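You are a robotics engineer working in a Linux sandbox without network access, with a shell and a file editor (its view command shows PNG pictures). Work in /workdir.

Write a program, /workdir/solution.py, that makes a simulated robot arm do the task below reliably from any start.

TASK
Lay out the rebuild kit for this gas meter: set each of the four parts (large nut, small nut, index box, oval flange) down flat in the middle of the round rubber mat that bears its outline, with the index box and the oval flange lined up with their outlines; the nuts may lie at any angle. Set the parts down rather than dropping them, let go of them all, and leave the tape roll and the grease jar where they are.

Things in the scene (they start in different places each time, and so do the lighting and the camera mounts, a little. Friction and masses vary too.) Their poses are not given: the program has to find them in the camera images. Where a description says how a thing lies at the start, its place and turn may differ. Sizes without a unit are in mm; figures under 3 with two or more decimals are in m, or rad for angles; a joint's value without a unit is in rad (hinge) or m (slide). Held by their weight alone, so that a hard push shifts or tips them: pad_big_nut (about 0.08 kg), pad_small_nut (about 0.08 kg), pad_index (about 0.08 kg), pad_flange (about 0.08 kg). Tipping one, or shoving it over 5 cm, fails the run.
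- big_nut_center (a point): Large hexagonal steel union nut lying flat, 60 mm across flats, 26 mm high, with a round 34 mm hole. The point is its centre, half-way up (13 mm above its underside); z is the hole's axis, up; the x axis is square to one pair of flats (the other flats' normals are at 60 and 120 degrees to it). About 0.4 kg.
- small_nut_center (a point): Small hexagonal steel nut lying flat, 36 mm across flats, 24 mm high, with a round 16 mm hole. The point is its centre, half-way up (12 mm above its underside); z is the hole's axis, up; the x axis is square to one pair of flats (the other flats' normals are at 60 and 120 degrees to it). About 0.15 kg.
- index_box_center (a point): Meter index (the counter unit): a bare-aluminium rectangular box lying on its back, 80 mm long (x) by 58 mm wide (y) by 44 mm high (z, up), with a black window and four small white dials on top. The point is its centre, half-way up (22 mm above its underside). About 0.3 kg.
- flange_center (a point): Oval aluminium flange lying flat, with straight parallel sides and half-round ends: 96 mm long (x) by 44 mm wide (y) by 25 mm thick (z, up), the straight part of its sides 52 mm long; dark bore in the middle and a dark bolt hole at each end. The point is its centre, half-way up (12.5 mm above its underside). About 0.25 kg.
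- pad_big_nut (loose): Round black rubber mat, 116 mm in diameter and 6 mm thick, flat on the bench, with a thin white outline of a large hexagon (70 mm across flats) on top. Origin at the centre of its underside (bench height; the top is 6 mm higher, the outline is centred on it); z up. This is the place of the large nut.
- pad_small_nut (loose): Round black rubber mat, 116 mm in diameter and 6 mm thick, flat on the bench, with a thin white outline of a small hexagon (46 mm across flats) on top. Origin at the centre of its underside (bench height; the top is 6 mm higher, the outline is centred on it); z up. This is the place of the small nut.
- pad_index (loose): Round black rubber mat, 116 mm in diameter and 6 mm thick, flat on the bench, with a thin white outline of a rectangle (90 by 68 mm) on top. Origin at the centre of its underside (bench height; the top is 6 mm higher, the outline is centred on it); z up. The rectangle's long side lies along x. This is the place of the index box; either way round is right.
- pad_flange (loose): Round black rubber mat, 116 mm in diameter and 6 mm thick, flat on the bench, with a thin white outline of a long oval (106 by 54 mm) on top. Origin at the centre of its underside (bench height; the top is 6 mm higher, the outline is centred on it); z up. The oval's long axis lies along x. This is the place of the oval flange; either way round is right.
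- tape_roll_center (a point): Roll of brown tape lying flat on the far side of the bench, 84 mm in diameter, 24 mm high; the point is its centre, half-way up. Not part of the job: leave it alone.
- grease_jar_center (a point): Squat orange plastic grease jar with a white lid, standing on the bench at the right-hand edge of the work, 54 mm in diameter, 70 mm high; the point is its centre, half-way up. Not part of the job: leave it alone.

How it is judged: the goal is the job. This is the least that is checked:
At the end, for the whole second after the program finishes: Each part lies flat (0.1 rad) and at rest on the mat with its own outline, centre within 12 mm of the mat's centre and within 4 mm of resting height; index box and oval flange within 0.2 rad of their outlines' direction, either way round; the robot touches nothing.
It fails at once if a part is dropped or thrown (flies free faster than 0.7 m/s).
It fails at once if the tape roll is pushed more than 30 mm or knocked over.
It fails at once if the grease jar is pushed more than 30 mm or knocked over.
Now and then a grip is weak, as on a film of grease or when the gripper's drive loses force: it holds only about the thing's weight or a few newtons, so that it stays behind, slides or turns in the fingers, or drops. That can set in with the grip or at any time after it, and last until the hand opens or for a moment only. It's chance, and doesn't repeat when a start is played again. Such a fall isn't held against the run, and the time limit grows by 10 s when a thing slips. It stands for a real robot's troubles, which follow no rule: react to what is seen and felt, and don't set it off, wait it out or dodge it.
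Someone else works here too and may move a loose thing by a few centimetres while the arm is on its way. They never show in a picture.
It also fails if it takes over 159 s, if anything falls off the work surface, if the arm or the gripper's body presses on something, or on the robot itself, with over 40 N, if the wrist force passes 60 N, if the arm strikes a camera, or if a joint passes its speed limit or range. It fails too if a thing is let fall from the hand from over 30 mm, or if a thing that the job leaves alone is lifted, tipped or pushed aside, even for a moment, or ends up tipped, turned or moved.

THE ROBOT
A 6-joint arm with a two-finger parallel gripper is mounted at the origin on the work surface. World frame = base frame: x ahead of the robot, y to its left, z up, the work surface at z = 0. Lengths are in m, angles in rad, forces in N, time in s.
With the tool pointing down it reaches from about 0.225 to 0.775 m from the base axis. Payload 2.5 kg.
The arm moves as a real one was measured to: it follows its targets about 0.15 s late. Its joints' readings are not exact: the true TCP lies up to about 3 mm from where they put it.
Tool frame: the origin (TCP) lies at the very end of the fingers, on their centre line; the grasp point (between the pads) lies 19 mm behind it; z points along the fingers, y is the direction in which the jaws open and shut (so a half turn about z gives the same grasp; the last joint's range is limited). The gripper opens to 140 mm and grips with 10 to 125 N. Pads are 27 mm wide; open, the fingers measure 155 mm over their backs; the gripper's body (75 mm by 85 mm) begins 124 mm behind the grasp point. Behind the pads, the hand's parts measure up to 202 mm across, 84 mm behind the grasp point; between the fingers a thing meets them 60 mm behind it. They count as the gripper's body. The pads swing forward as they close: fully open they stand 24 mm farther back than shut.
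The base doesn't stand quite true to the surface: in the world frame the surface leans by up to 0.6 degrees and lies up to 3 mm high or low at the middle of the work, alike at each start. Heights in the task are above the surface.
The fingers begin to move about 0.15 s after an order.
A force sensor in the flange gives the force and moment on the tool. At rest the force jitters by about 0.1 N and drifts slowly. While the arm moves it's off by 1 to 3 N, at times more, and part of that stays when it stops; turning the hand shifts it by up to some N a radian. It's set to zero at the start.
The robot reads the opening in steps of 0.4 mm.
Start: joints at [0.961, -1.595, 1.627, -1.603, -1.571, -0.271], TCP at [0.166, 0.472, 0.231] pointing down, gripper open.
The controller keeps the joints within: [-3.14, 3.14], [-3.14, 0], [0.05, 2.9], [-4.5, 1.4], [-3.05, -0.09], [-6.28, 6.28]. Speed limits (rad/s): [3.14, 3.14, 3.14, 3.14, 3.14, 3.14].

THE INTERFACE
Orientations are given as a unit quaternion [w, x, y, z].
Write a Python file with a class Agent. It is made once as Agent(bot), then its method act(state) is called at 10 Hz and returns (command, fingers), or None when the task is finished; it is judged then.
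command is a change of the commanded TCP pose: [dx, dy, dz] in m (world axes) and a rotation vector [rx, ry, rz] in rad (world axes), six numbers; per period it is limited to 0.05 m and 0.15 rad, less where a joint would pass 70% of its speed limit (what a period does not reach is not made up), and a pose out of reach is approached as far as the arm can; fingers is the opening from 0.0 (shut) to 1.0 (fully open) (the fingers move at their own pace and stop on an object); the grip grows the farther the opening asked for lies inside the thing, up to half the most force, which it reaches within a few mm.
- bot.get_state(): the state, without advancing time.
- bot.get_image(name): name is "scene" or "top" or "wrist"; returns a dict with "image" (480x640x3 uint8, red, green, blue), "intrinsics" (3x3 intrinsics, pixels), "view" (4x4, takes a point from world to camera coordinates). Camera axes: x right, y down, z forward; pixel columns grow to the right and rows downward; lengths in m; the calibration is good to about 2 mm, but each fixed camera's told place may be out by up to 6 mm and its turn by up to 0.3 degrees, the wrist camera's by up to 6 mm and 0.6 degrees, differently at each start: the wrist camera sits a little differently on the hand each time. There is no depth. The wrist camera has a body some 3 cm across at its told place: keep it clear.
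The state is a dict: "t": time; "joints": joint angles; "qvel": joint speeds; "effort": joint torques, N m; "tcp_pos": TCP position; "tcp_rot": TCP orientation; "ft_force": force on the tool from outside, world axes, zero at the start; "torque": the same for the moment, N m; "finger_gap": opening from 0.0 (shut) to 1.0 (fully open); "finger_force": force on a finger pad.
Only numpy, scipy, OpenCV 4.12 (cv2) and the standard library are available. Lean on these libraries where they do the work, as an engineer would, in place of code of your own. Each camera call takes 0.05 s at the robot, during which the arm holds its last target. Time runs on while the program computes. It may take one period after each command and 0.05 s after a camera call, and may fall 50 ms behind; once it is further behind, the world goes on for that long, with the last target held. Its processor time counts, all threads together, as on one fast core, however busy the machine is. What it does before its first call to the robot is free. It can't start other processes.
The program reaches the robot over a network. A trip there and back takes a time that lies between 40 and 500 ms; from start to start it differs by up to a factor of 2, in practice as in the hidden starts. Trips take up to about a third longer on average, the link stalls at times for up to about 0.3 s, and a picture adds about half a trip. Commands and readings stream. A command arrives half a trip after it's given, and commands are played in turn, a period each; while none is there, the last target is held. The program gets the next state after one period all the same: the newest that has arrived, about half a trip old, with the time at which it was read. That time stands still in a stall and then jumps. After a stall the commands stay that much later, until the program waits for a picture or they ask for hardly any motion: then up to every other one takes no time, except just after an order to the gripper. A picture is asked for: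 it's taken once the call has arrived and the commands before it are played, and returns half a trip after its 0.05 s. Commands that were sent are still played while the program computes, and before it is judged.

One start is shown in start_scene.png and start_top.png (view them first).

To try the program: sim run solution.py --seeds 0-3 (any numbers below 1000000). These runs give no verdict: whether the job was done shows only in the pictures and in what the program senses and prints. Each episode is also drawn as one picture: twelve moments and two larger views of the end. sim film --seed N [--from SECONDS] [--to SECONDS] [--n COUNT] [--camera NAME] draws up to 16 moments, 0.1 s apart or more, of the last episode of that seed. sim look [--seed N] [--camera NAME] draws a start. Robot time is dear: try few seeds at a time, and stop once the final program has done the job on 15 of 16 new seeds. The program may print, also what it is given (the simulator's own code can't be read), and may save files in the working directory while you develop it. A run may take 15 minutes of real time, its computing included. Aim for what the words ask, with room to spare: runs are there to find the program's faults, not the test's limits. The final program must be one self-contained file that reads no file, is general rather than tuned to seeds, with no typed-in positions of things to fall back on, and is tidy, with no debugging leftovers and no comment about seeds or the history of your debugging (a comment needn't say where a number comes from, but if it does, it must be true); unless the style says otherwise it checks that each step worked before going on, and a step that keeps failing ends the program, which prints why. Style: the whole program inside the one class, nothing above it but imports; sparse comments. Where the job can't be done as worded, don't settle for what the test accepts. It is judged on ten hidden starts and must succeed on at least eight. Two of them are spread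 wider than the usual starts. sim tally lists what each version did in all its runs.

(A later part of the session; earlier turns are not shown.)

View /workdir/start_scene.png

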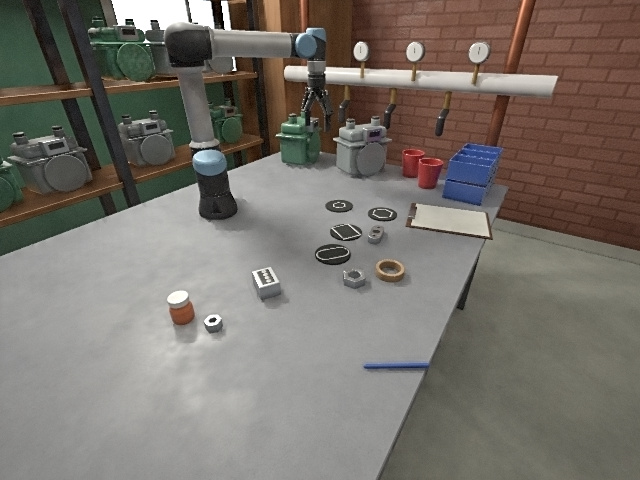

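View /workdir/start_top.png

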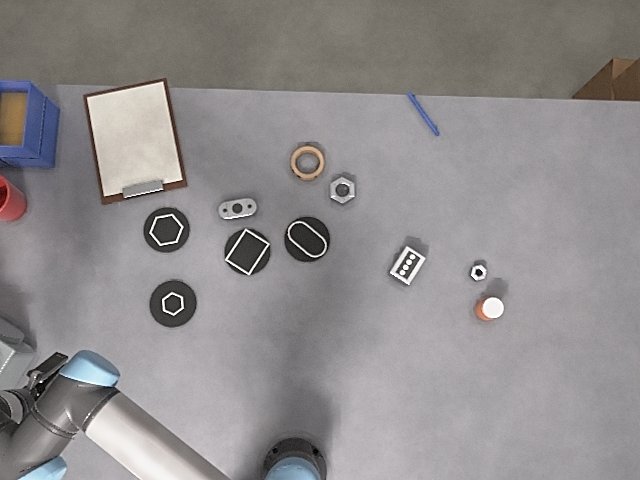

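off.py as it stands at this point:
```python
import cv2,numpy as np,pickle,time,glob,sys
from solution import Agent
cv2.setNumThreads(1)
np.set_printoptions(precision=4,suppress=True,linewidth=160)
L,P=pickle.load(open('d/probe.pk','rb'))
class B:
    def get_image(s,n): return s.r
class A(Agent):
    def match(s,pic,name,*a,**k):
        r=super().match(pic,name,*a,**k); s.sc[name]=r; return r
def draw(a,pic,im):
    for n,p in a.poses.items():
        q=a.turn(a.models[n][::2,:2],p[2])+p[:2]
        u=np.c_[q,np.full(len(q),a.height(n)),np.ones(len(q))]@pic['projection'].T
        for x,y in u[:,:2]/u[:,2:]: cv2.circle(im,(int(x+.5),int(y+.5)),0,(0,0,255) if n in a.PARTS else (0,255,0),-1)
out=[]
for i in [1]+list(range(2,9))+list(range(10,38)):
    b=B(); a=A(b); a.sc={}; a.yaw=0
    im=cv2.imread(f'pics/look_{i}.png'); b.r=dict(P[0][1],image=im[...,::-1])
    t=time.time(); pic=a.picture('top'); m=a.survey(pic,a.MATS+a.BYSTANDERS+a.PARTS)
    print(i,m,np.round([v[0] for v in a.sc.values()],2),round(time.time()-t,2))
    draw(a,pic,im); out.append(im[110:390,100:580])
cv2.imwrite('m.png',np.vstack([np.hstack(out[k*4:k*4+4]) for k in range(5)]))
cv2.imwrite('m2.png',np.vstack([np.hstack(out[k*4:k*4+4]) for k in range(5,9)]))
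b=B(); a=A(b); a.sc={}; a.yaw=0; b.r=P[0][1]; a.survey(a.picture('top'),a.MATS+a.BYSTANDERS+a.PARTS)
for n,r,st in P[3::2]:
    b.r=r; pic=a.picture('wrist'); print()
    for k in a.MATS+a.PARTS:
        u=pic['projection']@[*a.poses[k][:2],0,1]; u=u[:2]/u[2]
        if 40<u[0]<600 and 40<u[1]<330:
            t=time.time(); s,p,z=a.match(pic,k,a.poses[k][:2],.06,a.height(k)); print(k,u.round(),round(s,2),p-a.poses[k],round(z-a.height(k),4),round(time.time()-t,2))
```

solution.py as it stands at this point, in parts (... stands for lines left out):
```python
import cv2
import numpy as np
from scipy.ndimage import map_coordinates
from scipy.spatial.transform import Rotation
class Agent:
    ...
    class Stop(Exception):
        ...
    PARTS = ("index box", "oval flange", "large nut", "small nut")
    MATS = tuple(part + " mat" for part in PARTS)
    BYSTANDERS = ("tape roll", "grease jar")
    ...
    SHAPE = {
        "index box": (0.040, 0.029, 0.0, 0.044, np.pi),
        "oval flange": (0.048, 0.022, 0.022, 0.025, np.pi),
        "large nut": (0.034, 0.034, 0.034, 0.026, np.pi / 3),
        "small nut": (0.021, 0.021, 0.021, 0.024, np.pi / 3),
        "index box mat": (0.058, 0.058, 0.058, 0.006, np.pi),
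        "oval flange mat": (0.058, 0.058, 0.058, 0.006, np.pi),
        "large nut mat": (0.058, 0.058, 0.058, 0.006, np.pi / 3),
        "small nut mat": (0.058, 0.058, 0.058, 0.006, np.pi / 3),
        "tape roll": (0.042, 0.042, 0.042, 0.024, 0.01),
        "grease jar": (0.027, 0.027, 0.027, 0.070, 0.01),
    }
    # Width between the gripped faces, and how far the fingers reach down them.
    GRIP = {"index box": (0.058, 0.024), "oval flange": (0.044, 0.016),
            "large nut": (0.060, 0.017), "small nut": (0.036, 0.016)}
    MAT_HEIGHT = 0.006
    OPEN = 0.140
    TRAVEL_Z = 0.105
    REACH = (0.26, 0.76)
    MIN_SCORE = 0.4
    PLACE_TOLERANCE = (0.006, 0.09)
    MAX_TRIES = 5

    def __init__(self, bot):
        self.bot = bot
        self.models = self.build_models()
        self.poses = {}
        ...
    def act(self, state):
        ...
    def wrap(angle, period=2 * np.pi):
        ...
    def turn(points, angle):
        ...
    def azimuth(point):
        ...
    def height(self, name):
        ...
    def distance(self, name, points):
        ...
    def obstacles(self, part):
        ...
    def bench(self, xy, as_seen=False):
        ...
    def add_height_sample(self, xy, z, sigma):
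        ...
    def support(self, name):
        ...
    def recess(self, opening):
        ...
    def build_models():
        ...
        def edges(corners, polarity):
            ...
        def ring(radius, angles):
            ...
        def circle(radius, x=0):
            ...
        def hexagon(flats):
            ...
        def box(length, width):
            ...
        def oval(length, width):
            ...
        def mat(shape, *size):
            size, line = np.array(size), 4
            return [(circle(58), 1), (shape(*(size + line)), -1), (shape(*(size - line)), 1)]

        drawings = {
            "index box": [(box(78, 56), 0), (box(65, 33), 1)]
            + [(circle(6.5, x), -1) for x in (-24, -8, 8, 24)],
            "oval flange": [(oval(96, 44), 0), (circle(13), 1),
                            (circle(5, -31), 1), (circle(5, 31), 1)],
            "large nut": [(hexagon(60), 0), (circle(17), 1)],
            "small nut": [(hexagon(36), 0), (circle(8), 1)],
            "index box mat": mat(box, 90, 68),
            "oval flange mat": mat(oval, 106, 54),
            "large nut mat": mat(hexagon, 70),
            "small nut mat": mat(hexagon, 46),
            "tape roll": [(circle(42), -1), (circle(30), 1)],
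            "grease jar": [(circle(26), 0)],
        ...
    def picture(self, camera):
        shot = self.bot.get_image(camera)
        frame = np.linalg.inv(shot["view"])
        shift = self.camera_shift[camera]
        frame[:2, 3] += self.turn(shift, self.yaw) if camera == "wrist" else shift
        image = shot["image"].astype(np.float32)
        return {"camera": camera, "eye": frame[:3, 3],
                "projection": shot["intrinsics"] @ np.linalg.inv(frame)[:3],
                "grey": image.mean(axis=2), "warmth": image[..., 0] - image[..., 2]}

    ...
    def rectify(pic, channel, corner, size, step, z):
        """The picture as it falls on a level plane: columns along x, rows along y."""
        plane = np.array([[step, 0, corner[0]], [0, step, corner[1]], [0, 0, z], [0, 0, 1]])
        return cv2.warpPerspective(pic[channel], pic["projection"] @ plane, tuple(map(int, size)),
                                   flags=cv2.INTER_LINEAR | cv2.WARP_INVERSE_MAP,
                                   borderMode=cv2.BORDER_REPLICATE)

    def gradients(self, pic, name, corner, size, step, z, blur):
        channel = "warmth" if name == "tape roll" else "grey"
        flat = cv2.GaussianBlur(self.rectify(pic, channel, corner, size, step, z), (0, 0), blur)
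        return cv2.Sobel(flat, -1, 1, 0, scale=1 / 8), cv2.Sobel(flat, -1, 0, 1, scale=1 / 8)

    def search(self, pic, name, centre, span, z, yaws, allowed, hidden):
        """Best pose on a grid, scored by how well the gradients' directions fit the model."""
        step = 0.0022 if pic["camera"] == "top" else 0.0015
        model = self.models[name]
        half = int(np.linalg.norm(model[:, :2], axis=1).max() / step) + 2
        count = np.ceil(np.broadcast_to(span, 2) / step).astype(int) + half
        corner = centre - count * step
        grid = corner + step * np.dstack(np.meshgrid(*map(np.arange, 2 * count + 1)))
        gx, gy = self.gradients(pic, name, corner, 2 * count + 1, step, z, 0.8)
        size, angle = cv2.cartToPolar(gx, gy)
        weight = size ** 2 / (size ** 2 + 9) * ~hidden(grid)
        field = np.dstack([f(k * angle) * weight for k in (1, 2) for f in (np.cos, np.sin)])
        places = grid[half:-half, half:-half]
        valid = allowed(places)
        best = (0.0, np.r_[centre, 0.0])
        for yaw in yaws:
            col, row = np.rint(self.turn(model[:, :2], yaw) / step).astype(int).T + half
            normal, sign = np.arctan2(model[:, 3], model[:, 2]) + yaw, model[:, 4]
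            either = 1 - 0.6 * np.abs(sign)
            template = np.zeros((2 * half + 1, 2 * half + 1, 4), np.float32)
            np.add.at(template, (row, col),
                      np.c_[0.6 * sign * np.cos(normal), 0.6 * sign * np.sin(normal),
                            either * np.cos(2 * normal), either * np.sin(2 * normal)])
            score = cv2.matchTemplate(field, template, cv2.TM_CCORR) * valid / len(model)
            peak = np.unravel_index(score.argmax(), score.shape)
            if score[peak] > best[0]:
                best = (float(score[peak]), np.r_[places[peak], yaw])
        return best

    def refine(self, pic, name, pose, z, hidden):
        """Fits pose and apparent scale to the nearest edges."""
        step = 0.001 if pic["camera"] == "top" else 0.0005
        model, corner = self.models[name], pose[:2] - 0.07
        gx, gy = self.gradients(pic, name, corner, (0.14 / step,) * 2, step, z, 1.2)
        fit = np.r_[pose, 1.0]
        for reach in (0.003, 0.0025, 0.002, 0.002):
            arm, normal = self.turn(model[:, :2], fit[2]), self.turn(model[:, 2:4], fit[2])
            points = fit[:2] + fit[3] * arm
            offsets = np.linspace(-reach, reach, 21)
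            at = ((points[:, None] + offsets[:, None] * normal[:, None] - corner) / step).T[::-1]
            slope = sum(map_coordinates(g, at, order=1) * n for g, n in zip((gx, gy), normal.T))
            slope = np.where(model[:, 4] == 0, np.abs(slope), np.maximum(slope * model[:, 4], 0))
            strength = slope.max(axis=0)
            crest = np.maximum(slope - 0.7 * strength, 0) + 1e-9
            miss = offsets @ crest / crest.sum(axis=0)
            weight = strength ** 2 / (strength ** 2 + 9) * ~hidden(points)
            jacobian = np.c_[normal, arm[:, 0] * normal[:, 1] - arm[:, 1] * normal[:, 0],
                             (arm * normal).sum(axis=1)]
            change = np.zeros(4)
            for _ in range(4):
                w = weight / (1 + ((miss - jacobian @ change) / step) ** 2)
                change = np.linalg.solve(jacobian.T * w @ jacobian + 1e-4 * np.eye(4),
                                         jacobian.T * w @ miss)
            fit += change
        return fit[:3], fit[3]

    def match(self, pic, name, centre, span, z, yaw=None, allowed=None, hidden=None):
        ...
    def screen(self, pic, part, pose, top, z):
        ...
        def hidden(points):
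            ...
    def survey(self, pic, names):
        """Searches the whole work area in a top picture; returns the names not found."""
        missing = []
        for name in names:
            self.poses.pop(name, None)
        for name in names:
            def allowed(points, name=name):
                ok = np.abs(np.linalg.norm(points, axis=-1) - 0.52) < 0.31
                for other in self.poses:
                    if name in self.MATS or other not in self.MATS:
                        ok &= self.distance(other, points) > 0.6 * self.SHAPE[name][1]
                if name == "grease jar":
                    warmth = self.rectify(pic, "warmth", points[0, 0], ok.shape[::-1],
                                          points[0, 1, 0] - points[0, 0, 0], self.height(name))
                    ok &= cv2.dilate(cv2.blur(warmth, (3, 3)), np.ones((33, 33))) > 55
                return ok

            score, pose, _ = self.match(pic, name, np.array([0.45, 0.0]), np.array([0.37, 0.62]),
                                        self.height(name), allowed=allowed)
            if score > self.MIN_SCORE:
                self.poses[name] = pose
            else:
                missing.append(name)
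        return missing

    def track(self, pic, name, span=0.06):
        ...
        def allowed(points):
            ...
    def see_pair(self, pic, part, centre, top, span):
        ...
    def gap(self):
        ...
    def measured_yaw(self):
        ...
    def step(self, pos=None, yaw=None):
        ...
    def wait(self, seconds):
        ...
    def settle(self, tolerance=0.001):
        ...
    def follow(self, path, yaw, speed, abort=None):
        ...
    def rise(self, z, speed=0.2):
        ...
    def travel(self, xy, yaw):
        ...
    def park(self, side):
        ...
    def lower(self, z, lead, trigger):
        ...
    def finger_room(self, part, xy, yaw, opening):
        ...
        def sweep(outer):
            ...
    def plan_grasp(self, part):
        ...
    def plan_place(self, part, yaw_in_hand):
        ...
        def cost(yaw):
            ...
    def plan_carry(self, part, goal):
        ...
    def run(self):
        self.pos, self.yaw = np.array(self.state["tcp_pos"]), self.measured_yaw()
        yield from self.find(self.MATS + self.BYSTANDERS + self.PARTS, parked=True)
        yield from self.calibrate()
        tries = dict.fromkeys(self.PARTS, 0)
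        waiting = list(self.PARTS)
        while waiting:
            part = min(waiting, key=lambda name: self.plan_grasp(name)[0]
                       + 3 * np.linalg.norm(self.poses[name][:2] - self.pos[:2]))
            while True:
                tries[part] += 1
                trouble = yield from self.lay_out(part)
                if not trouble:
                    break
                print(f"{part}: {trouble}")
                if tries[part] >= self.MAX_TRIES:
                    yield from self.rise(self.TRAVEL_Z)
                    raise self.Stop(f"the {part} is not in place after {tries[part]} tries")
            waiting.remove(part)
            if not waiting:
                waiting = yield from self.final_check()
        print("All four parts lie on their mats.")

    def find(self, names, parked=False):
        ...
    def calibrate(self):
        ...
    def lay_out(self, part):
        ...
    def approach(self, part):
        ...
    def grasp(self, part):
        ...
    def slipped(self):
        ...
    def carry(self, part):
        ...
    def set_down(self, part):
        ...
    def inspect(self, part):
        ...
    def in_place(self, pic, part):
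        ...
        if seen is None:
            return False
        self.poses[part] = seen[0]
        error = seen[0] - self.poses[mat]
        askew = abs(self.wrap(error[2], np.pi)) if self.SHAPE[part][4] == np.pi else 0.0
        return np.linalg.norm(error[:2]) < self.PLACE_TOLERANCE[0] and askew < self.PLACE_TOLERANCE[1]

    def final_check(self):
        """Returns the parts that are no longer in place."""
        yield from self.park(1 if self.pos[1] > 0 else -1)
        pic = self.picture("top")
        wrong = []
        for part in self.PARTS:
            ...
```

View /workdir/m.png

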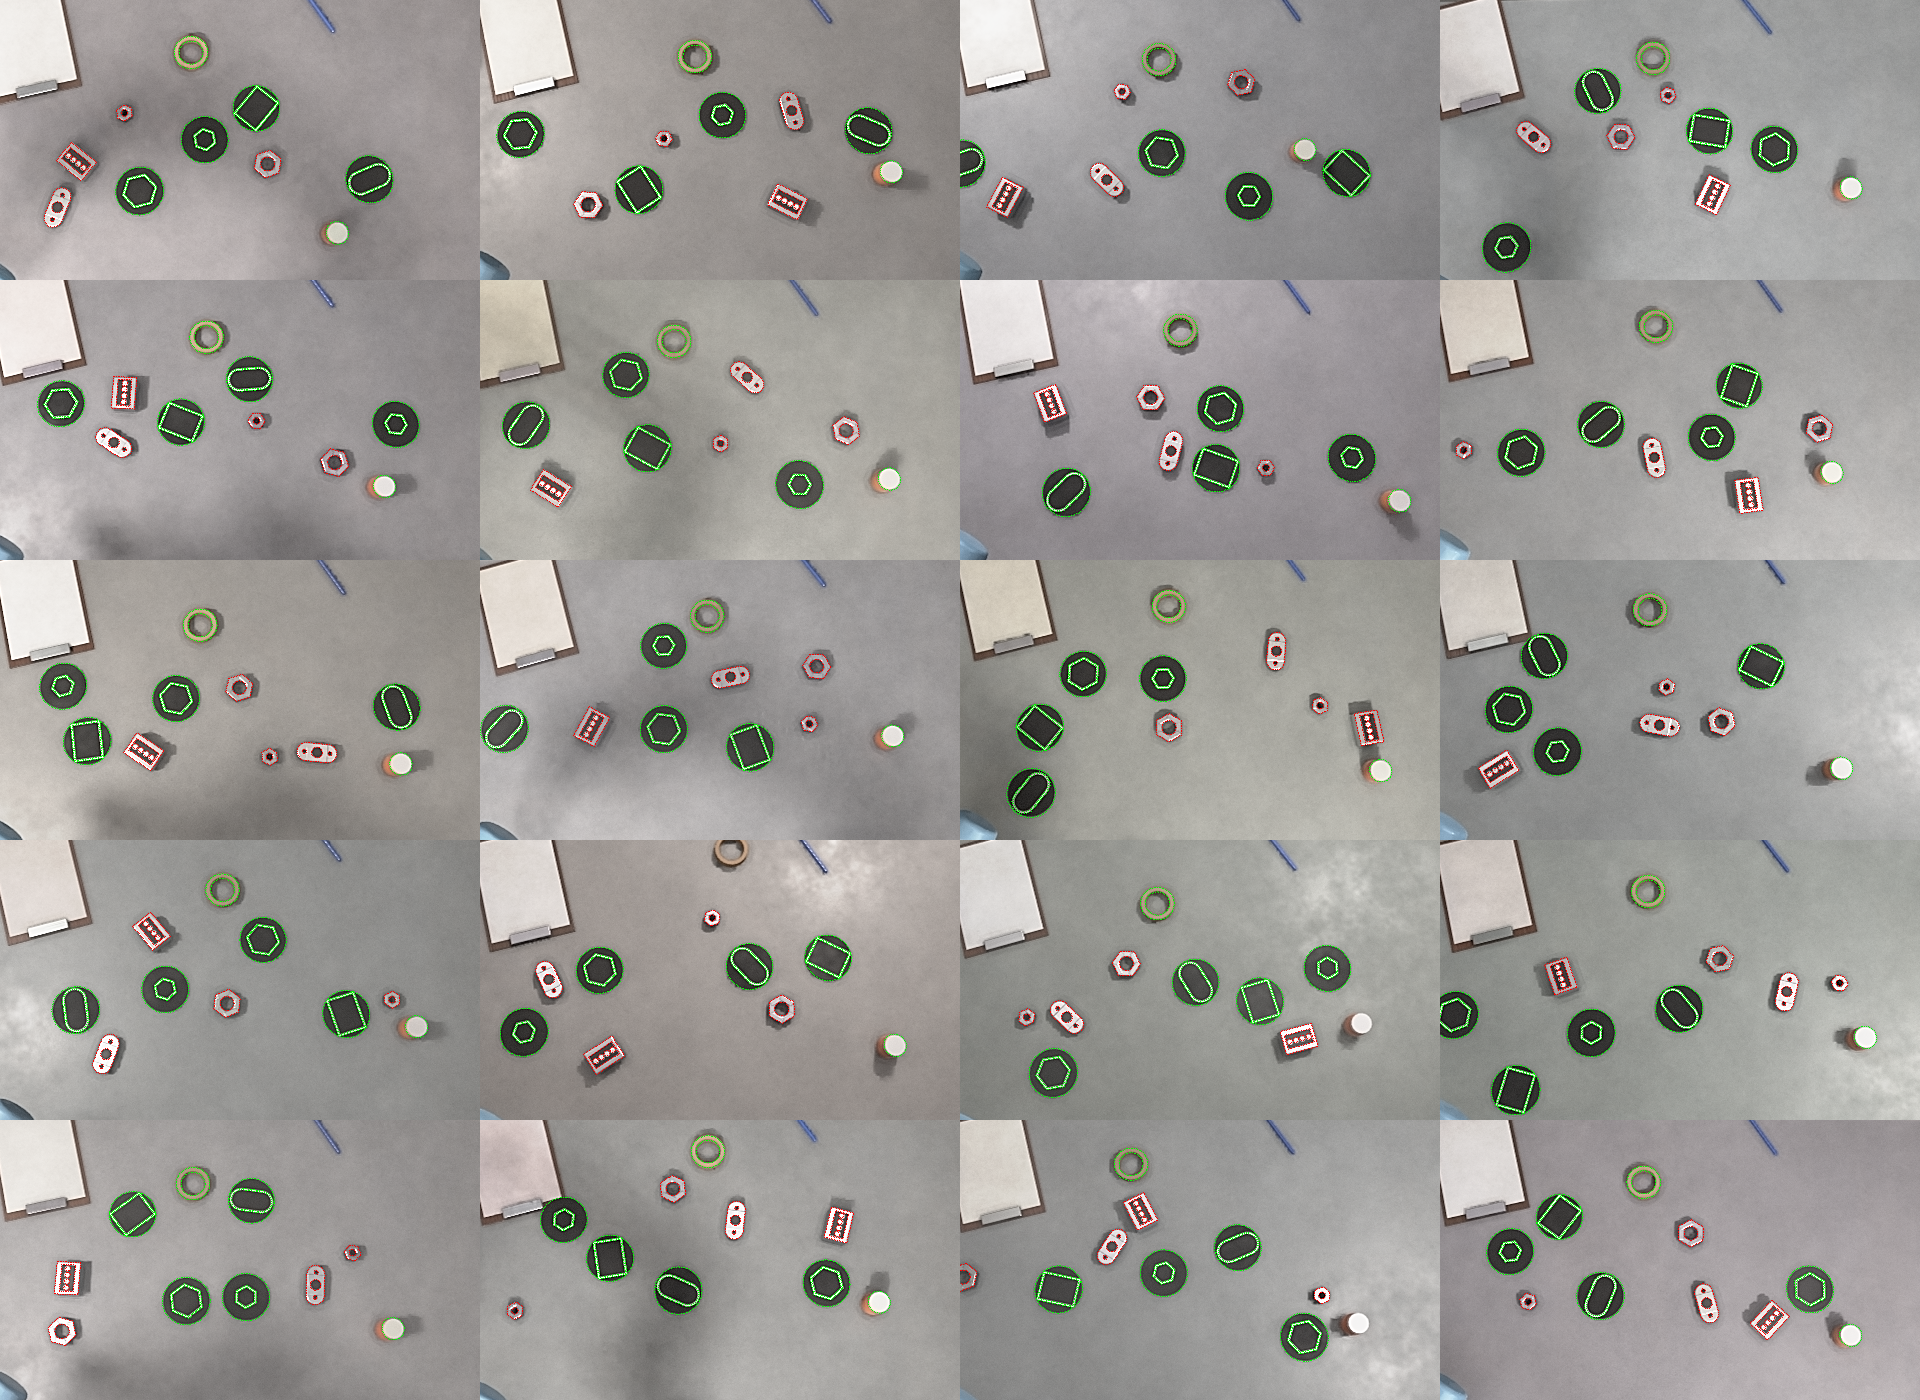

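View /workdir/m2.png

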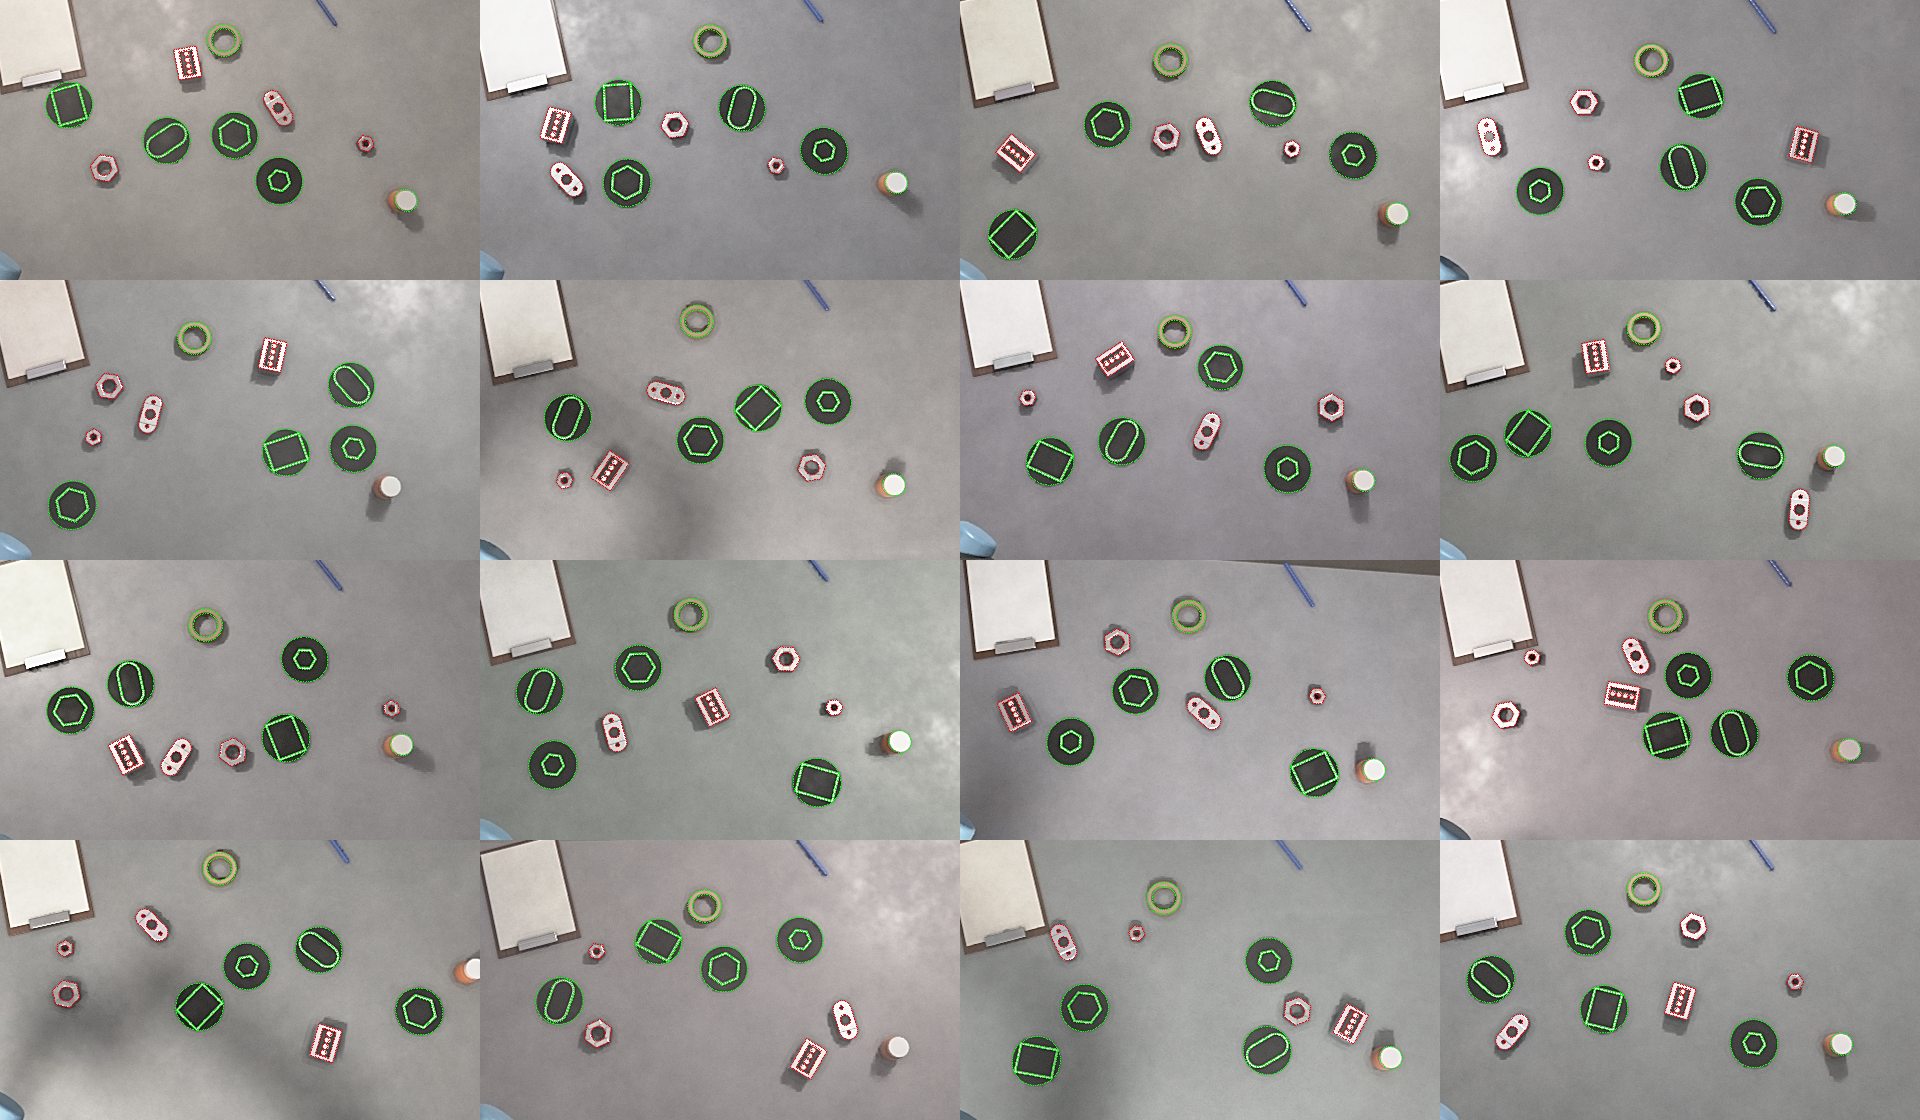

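```bash
cd /workdir; python3 - <<'E'
s=open('solution.py').read()
a=s.index("    def search("); b=s.index("    def refine(")
s=s[:a]+'''    def search(self, pic, name, centre, span, z, yaws, allowed, hidden):
        """Best pose on a grid, scored by how well the gradients' directions fit the model.

        The model averaged over all yaws picks the candidates; each is then tried at every yaw.
        """
        step = 0.0022 if pic["camera"] == "top" else 0.0015
        model = self.models[name]
        half = int(np.linalg.norm(model[:, :2], axis=1).max() / step) + 5
        count = np.ceil(np.broadcast_to(span, 2) / step).astype(int) + half
        corner = centre - count * step
        grid = corner + step * np.dstack(np.meshgrid(*map(np.arange, 2 * count + 1)))
        gx, gy = self.gradients(pic, name, corner, 2 * count + 1, step, z, 0.8)
        size, angle = cv2.cartToPolar(gx, gy)
        weight = size ** 2 / (size ** 2 + 9) * ~hidden(grid)
        field = np.dstack([f(k * angle) * weight for k in (1, 2) for f in (np.cos, np.sin)])

        cells = np.rint([self.turn(model[:, :2], yaw) / step for yaw in yaws]).astype(int)
        normal = np.arctan2(model[:, 3], model[:, 2]) + yaws[:, None]
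        signed = 0.6 * model[:, 4]
        either = 1 - np.abs(signed)
        taps = np.dstack([signed * np.cos(normal), signed * np.sin(normal),
                          either * np.cos(2 * normal), either * np.sin(2 * normal)]) / len(model)
        template = np.zeros((2 * half + 1, 2 * half + 1, 4), np.float32)
        np.add.at(template, (cells[..., 1] + half, cells[..., 0] + half), taps)
        rough = cv2.matchTemplate(field, template, cv2.TM_CCORR)
        peaks = np.argwhere((rough == cv2.dilate(rough, np.ones((5, 5)))) & (rough > 0))
        peaks = peaks[allowed(grid[tuple(peaks.T + half)])]
        peaks = peaks[np.argsort(-rough[tuple(peaks.T)])[:4 if np.isscalar(span) else 12]] + half

        best = (0.0, np.r_[centre, 0.0])
        width, taps = field.shape[1], taps.astype(np.float32)
        for peak in peaks:
            places = (peak + np.mgrid[-2:3, -2:3].reshape(2, -1).T) @ [width, 1]
            samples = field.reshape(-1, 4).take(places[:, None, None] + cells @ [1, width], axis=0)
            score = np.einsum("pyek,yek->py", samples, taps)
            place, yaw = np.unravel_index(score.argmax(), score.shape)
            if score[place, yaw] > best[0]:
                best = (float(score[place, yaw]), np.r_[grid.reshape(-1, 2)[places[place]], yaws[yaw]])
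        return best

'''+s[b:]
a=s.index('                if name == "grease jar":\n                    warmth'); b=s.index("                return ok\n\n            score")
s=s[:a]+s[b:]
s=s.replace("- 0.52) < 0.31","- 0.56) < 0.36").replace("np.array([0.45, 0.0]), np.array([0.37, 0.62])","np.array([0.5, 0.0]), np.array([0.4, 0.68])")
s=s.replace("[(circle(26), 0)]","[(circle(26), -1)]").replace("self.MATS + self.BYSTANDERS + self.PARTS, parked","self.MATS + self.PARTS + self.BYSTANDERS, parked")
s=s.replace("if name in self.MATS or other not in self.MATS:","if name not in self.PARTS or other not in self.MATS:")
open('solution.py','w').write(s)
E
sed -i 's/a.MATS+a.BYSTANDERS+a.PARTS/a.MATS+a.PARTS+a.BYSTANDERS/' off.py; OMP_NUM_THREADS=1 python3 off.py
```

```text
1 [] [0.84 0.93 0.96 0.95 0.88 0.96 0.93 0.87 0.92 0.97] 2.18
2 [] [0.86 0.87 0.97 0.95 0.88 0.96 0.94 0.89 0.91 0.97] 1.84
3 [] [0.83 0.9  0.94 0.96 0.82 0.93 0.79 0.87 0.88 0.94] 2.1
4 [] [0.81 0.91 0.94 0.93 0.87 0.97 0.89 0.76 0.9  0.96] 1.88
5 [] [0.84 0.86 0.92 0.96 0.86 0.96 0.84 0.78 0.93 0.92] 1.71
6 [] [0.86 0.91 0.96 0.97 0.85 0.97 0.91 0.89 0.88 0.97] 1.97
7 [] [0.85 0.9  0.96 0.95 0.88 0.97 0.93 0.87 0.89 0.96] 1.88
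8 [] [0.83 0.9  0.91 0.96 0.84 0.96 0.89 0.89 0.91 0.95] 1.87
10 [] [0.85 0.95 0.95 0.94 0.87 0.95 0.9  0.88 0.92 0.93] 1.91
11 [] [0.85 0.87 0.93 0.95 0.83 0.95 0.86 0.85 0.89 0.97] 1.77
12 [] [0.8  0.84 0.95 0.97 0.85 0.93 0.89 0.84 0.91 0.88] 1.79
13 [] [0.84 0.9  0.94 0.96 0.87 0.96 0.94 0.91 0.9  0.92] 1.74
14 [] [0.84 0.92 0.97 0.94 0.86 0.97 0.91 0.86 0.89 0.94] 1.84
15 [] [0.85 0.92 0.96 0.94 0.88 0.96 0.9  0.92 0.88 0.97] 2.07
16 [] [0.86 0.93 0.92 0.95 0.87 0.95 0.94 0.9  0.89 0.91] 1.97
17 [] [0.89 0.94 0.92 0.94 0.86 0.97 0.89 0.9  0.91 0.9 ] 1.76
18 [] [0.83 0.91 0.95 0.93 0.88 0.94 0.92 0.74 0.88 0.91] 1.98
19 [] [0.85 0.93 0.97 0.9  0.9  0.96 0.92 0.81 0.92 0.97] 1.74
20 [] [0.81 0.94 0.96 0.95 0.91 0.97 0.89 0.91 0.87 0.81] 2.57
21 [] [0.8  0.92 0.93 0.93 0.89 0.94 0.9  0.89 0.91 0.92] 2.55
22 [] [0.81 0.93 0.93 0.95 0.88 0.92 0.9  0.76 0.86 0.92] 2.22
23 [] [0.84 0.9  0.94 0.97 0.89 0.97 0.94 0.9  0.91 0.97] 1.95
24 [] [0.84 0.9  0.95 0.96 0.87 0.98 0.92 0.91 0.91 0.95] 2.24
25 [] [0.79 0.89 0.94 0.94 0.89 0.96 0.94 0.92 0.94 0.94] 1.84
26 [] [0.82 0.93 0.89 0.94 0.85 0.96 0.88 0.84 0.91 0.92] 1.85
27 [] [0.86 0.91 0.92 0.96 0.89 0.97 0.91 0.79 0.89 0.96] 1.8
28 ['index box'] [0.84 0.92 0.92 0.96 0.35 0.96 0.92 0.87 0.93 0.95] 1.74
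29 [] [0.78 0.89 0.9  0.93 0.85 0.97 0.93 0.9  0.92 0.93] 1.8
30 [] [0.81 0.88 0.92 0.93 0.91 0.97 0.88 0.85 0.9  0.97] 1.94
31 [] [0.88 0.92 0.95 0.96 0.9  0.96 0.93 0.9  0.89 0.94] 1.87
32 [] [0.86 0.89 0.94 0.95 0.89 0.97 0.93 0.9  0.91 0.97] 1.96
33 [] [0.86 0.93 0.95 0.96 0.89 0.97 0.93 0.88 0.91 0.94] 1.98
34 [] [0.84 0.89 0.94 0.97 0.88 0.97 0.94 0.88 0.92 0.96] 1.91
35 [] [0.78 0.82 0.93 0.95 0.9  0.98 0.91 0.86 0.89 0.9 ] 1.65
36 [] [0.79 0.89 0.95 0.96 0.87 0.96 0.92 0.87 0.9  0.97] 1.69
37 [] [0.87 0.93 0.96 0.95 0.89 0.97 0.93 0.87 0.92 0.96] 2.41

index box [374. 201.] 0.93 [-0.0042 -0.0112 -0.0025] -0.0055 0.04
oval flange [269. 197.] 0.95 [-0.0052 -0.0114 -0.0046] -0.0061 0.04
small nut [504. 252.] 0.73 [-0.0037 -0.0109 -0.0059] -0.0036 0.02

index box mat [567. 167.] 0.9 [-0.0045 -0.0049  0.0033] -0.0041 0.07
large nut mat [253. 232.] 0.87 [-0.0057 -0.005   0.0025] 0.002 0.04
small nut mat [428. 186.] 0.97 [-0.0043 -0.0055  0.0028] -0.0013 0.04
index box [145. 120.] 0.85 [-0.0048 -0.0039  0.0074] -0.003 0.04
oval flange [ 79. 197.] 0.96 [-0.0067 -0.0029 -0.007 ] -0.0067 0.03
large nut [516. 287.] 0.74 [-0.0039 -0.0052 -0.0054] -0.0042 0.02
small nut [284.  49.] 0.85 [-0.0038 -0.0056  0.0134] -0.0022 0.02

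index box mat [228. 127.] 0.91 [-0.0002 -0.0024 -0.0034] -0.0011 0.06
oval flange mat [524. 185.] 0.95 [-0.0002 -0.0024  0.0096] -0.0041 0.05
small nut mat [157. 238.] 0.9 [-0.0005 -0.0008 -0.0035] 0.0012 0.03
large nut [302. 239.] 0.95 [-0.0003 -0.0024 -0.0049] -0.0011 0.02

index box mat [206. 121.] 0.91 [ 0.0001 -0.0028 -0.0042] -0.001 0.06
oval flange mat [569. 193.] 0.87 [ 0.0003 -0.0025  0.0129] -0.0037 0.05
small nut mat [123. 257.] 0.82 [-0.0001 -0.0009 -0.0024] 0.0014 0.03
large nut [297. 258.] 0.91 [ 0.0001 -0.0027 -0.0052] -0.0022 0.02

index box mat [155. 265.] 0.87 [ 0.0048 -0.0017 -0.0049] 0.0011 0.07
oval flange mat [337. 133.] 0.97 [ 0.004  -0.0032  0.0011] -0.0042 0.07
large nut [251. 285.] 0.65 [ 0.0044 -0.002  -0.0043] 0.0018 0.03
```

```bash
cd /workdir; python3 - <<'E'
s=open('solution.py').read()
a=s.index("        cells = np.rint("); b=s.index("    def refine(")
s=s[:a]+'''        signed = 0.6 * model[:, 4]
        either = 1 - np.abs(signed)
        width = field.shape[1]
        best = (0.0, np.r_[centre, 0.0])
        for sector in np.array_split(yaws, 1 + len(yaws) // 14 * (name in self.PARTS)):
            cells = np.rint([self.turn(model[:, :2], yaw) / step for yaw in sector]).astype(int)
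            normal = np.arctan2(model[:, 3], model[:, 2]) + sector[:, None]
            taps = np.dstack([signed * np.cos(normal), signed * np.sin(normal),
                              either * np.cos(2 * normal), either * np.sin(2 * normal)])
            taps = taps.astype(np.float32) / len(model)
            template = np.zeros((2 * half + 1, 2 * half + 1, 4), np.float32)
            np.add.at(template, (cells[..., 1] + half, cells[..., 0] + half), taps)
            rough = cv2.matchTemplate(field, template, cv2.TM_CCORR)
            peaks = np.argwhere((rough == cv2.dilate(rough, np.ones((5, 5)))) & (rough > 0))
            peaks = peaks[allowed(grid[tuple(peaks.T + half)])]
            for peak in peaks[np.argsort(-rough[tuple(peaks.T)])[:6]] + half:
                places = (peak + np.mgrid[-2:3, -2:3].reshape(2, -1).T) @ [width, 1]
                samples = field.reshape(-1, 4).take(places[:, None, None] + cells @ [1, width], 0)
                score = np.einsum("pyek,yek->py", samples, taps)
                i, j = np.unravel_index(score.argmax(), score.shape)
                if score[i, j] > best[0]:
                    best = (float(score[i, j]), np.r_[grid.reshape(-1, 2)[places[i]], sector[j]])
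        return best

'''+s[b:]
s=s.replace("The model averaged over all yaws picks the candidates; each is then tried at every yaw.","The model averaged over a sector of yaws picks candidates; these are tried at each yaw.")
s=s.replace("            if score > self.MIN_SCORE:\n                self.poses[name] = pose\n            else","            if score > self.SURE_SCORE:\n                self.poses[name] = pose\n            else").replace("    MIN_SCORE = 0.4\n","    MIN_SCORE = 0.45\n    SURE_SCORE = 0.55\n")
s=s.replace('oval(96, 44), 0','oval(94.5, 42.5), 0')
open('solution.py','w').write(s)
E
OMP_NUM_THREADS=1 python3 off.py | head -36 | awk '/\[.[a-z]/ || NR%9==0'
cat > dbg_tail.py <<'E'


import pickle, os
np.set_printoptions(precision=4,suppress=True,linewidth=160)
Base=Agent
class Agent(Base):
    def __init__(s,bot):
        s.L=[]; s.P=[]; s.M=[]; s.stage=''; s.ev=[]
        class W:
            def get_image(_,n):
                r=bot.get_image(n); s.P.append((n,r,s.state,s.stage)); return r
        super().__init__(W()); s.id=None
    def act(s,st):
        r=super().act(st)
        s.L.append((st,s.pos.copy(),s.yaw,s.opening,s.stage))
        if s.id is None and s.P: s.id='%d'%(int(s.P[0][1]['image'].sum())%100000); print('id',s.id)
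        if r is None or len(s.L)%100==0: pickle.dump((s.L,s.P if r is None else [],s.M,s.ev),open(f'd/r{s.id}.pk','wb'))
        if r is None: print('plane',s.plane,s.camera_shift)
        return r
    def match(s,pic,name,c,span,z,**k):
        r=super().match(pic,name,c,span,z,**k); s.M.append((len(s.P)-1,s.state['t'],s.stage,name,z,r,pic['projection'])); return r
    def in_place(s,pic,part):
        r=super().in_place(pic,part); e=s.poses[part]-s.poses[part+' mat']
        print('  %.1f'%s.state['t'],part,pic['camera'],r,'%.1f mm'%(1e3*np.hypot(*e[:2])),'%.3f'%s.wrap(e[2],np.pi) if 'nut' not in part else ''); return r
def wrapstage(n):
    f=getattr(Base,n)
    def g(s,*a,**k):
        s.stage=n+':'+str(a[0] if a else ''); r=yield from f(s,*a,**k)
        if r and n!='final_check': print('  %.1f'%s.state['t'],s.stage,r)
        return r
    setattr(Agent,n,g)
for n in 'calibrate approach grasp carry set_down inspect final_check'.split(): wrapstage(n)
E
cat > go.sh <<'E'
cat solution.py dbg_tail.py > dbg.py; sim run dbg.py --seeds $1
E
sh go.sh 1
```

```text
10 [] [0.85 0.95 0.95 0.94 0.87 0.96 0.9  0.88 0.92 0.93] 3.06
19 [] [0.85 0.93 0.97 0.9  0.9  0.97 0.92 0.81 0.92 0.97] 2.9
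28 [] [0.84 0.92 0.92 0.96 0.86 0.96 0.92 0.87 0.93 0.95] 3.2
37 [] [0.87 0.93 0.96 0.95 0.89 0.97 0.93 0.87 0.92 0.96] 3.01
seed 1: ran (53.92 s, 1.34 s of it while the program computed)
  peaks (forces smoothed over 0.04 s; joint_speed as a share of its limit): {'wrist_N': 15.69, 'joint_speed': 0.38}
  printed:
    id 30748
      20.7 small nut wrist True 0.5 mm 
      27.2 grasp:large nut the fingers did not close on its flat sides
    large nut: the fingers did not close on its flat sides
      33.0 grasp:large nut the fingers did not close on its flat sides
    large nut: the fingers did not close on its flat sides
      39.2 grasp:large nut the fingers did not close on its flat sides
    large nut: the fingers did not close on its flat sides
      45.4 grasp:large nut the fingers did not close on its flat sides
    large nut: the fingers did not close on its flat sides
      51.5 grasp:large nut the fingers did not close on its flat sides
    large nut: the fingers did not close on its flat sides
    Stopped: the large nut is not in place after 5 tries
    plane [ 0.     -0.0023  0.0087  0.    ] {'top': array([ 0.0007, -0.0085]), 'wrist': array([ 0.0036, -0.0048])}
seed 1 drawn, picture: /workdir/pics/film_3_1.png
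1 run
```

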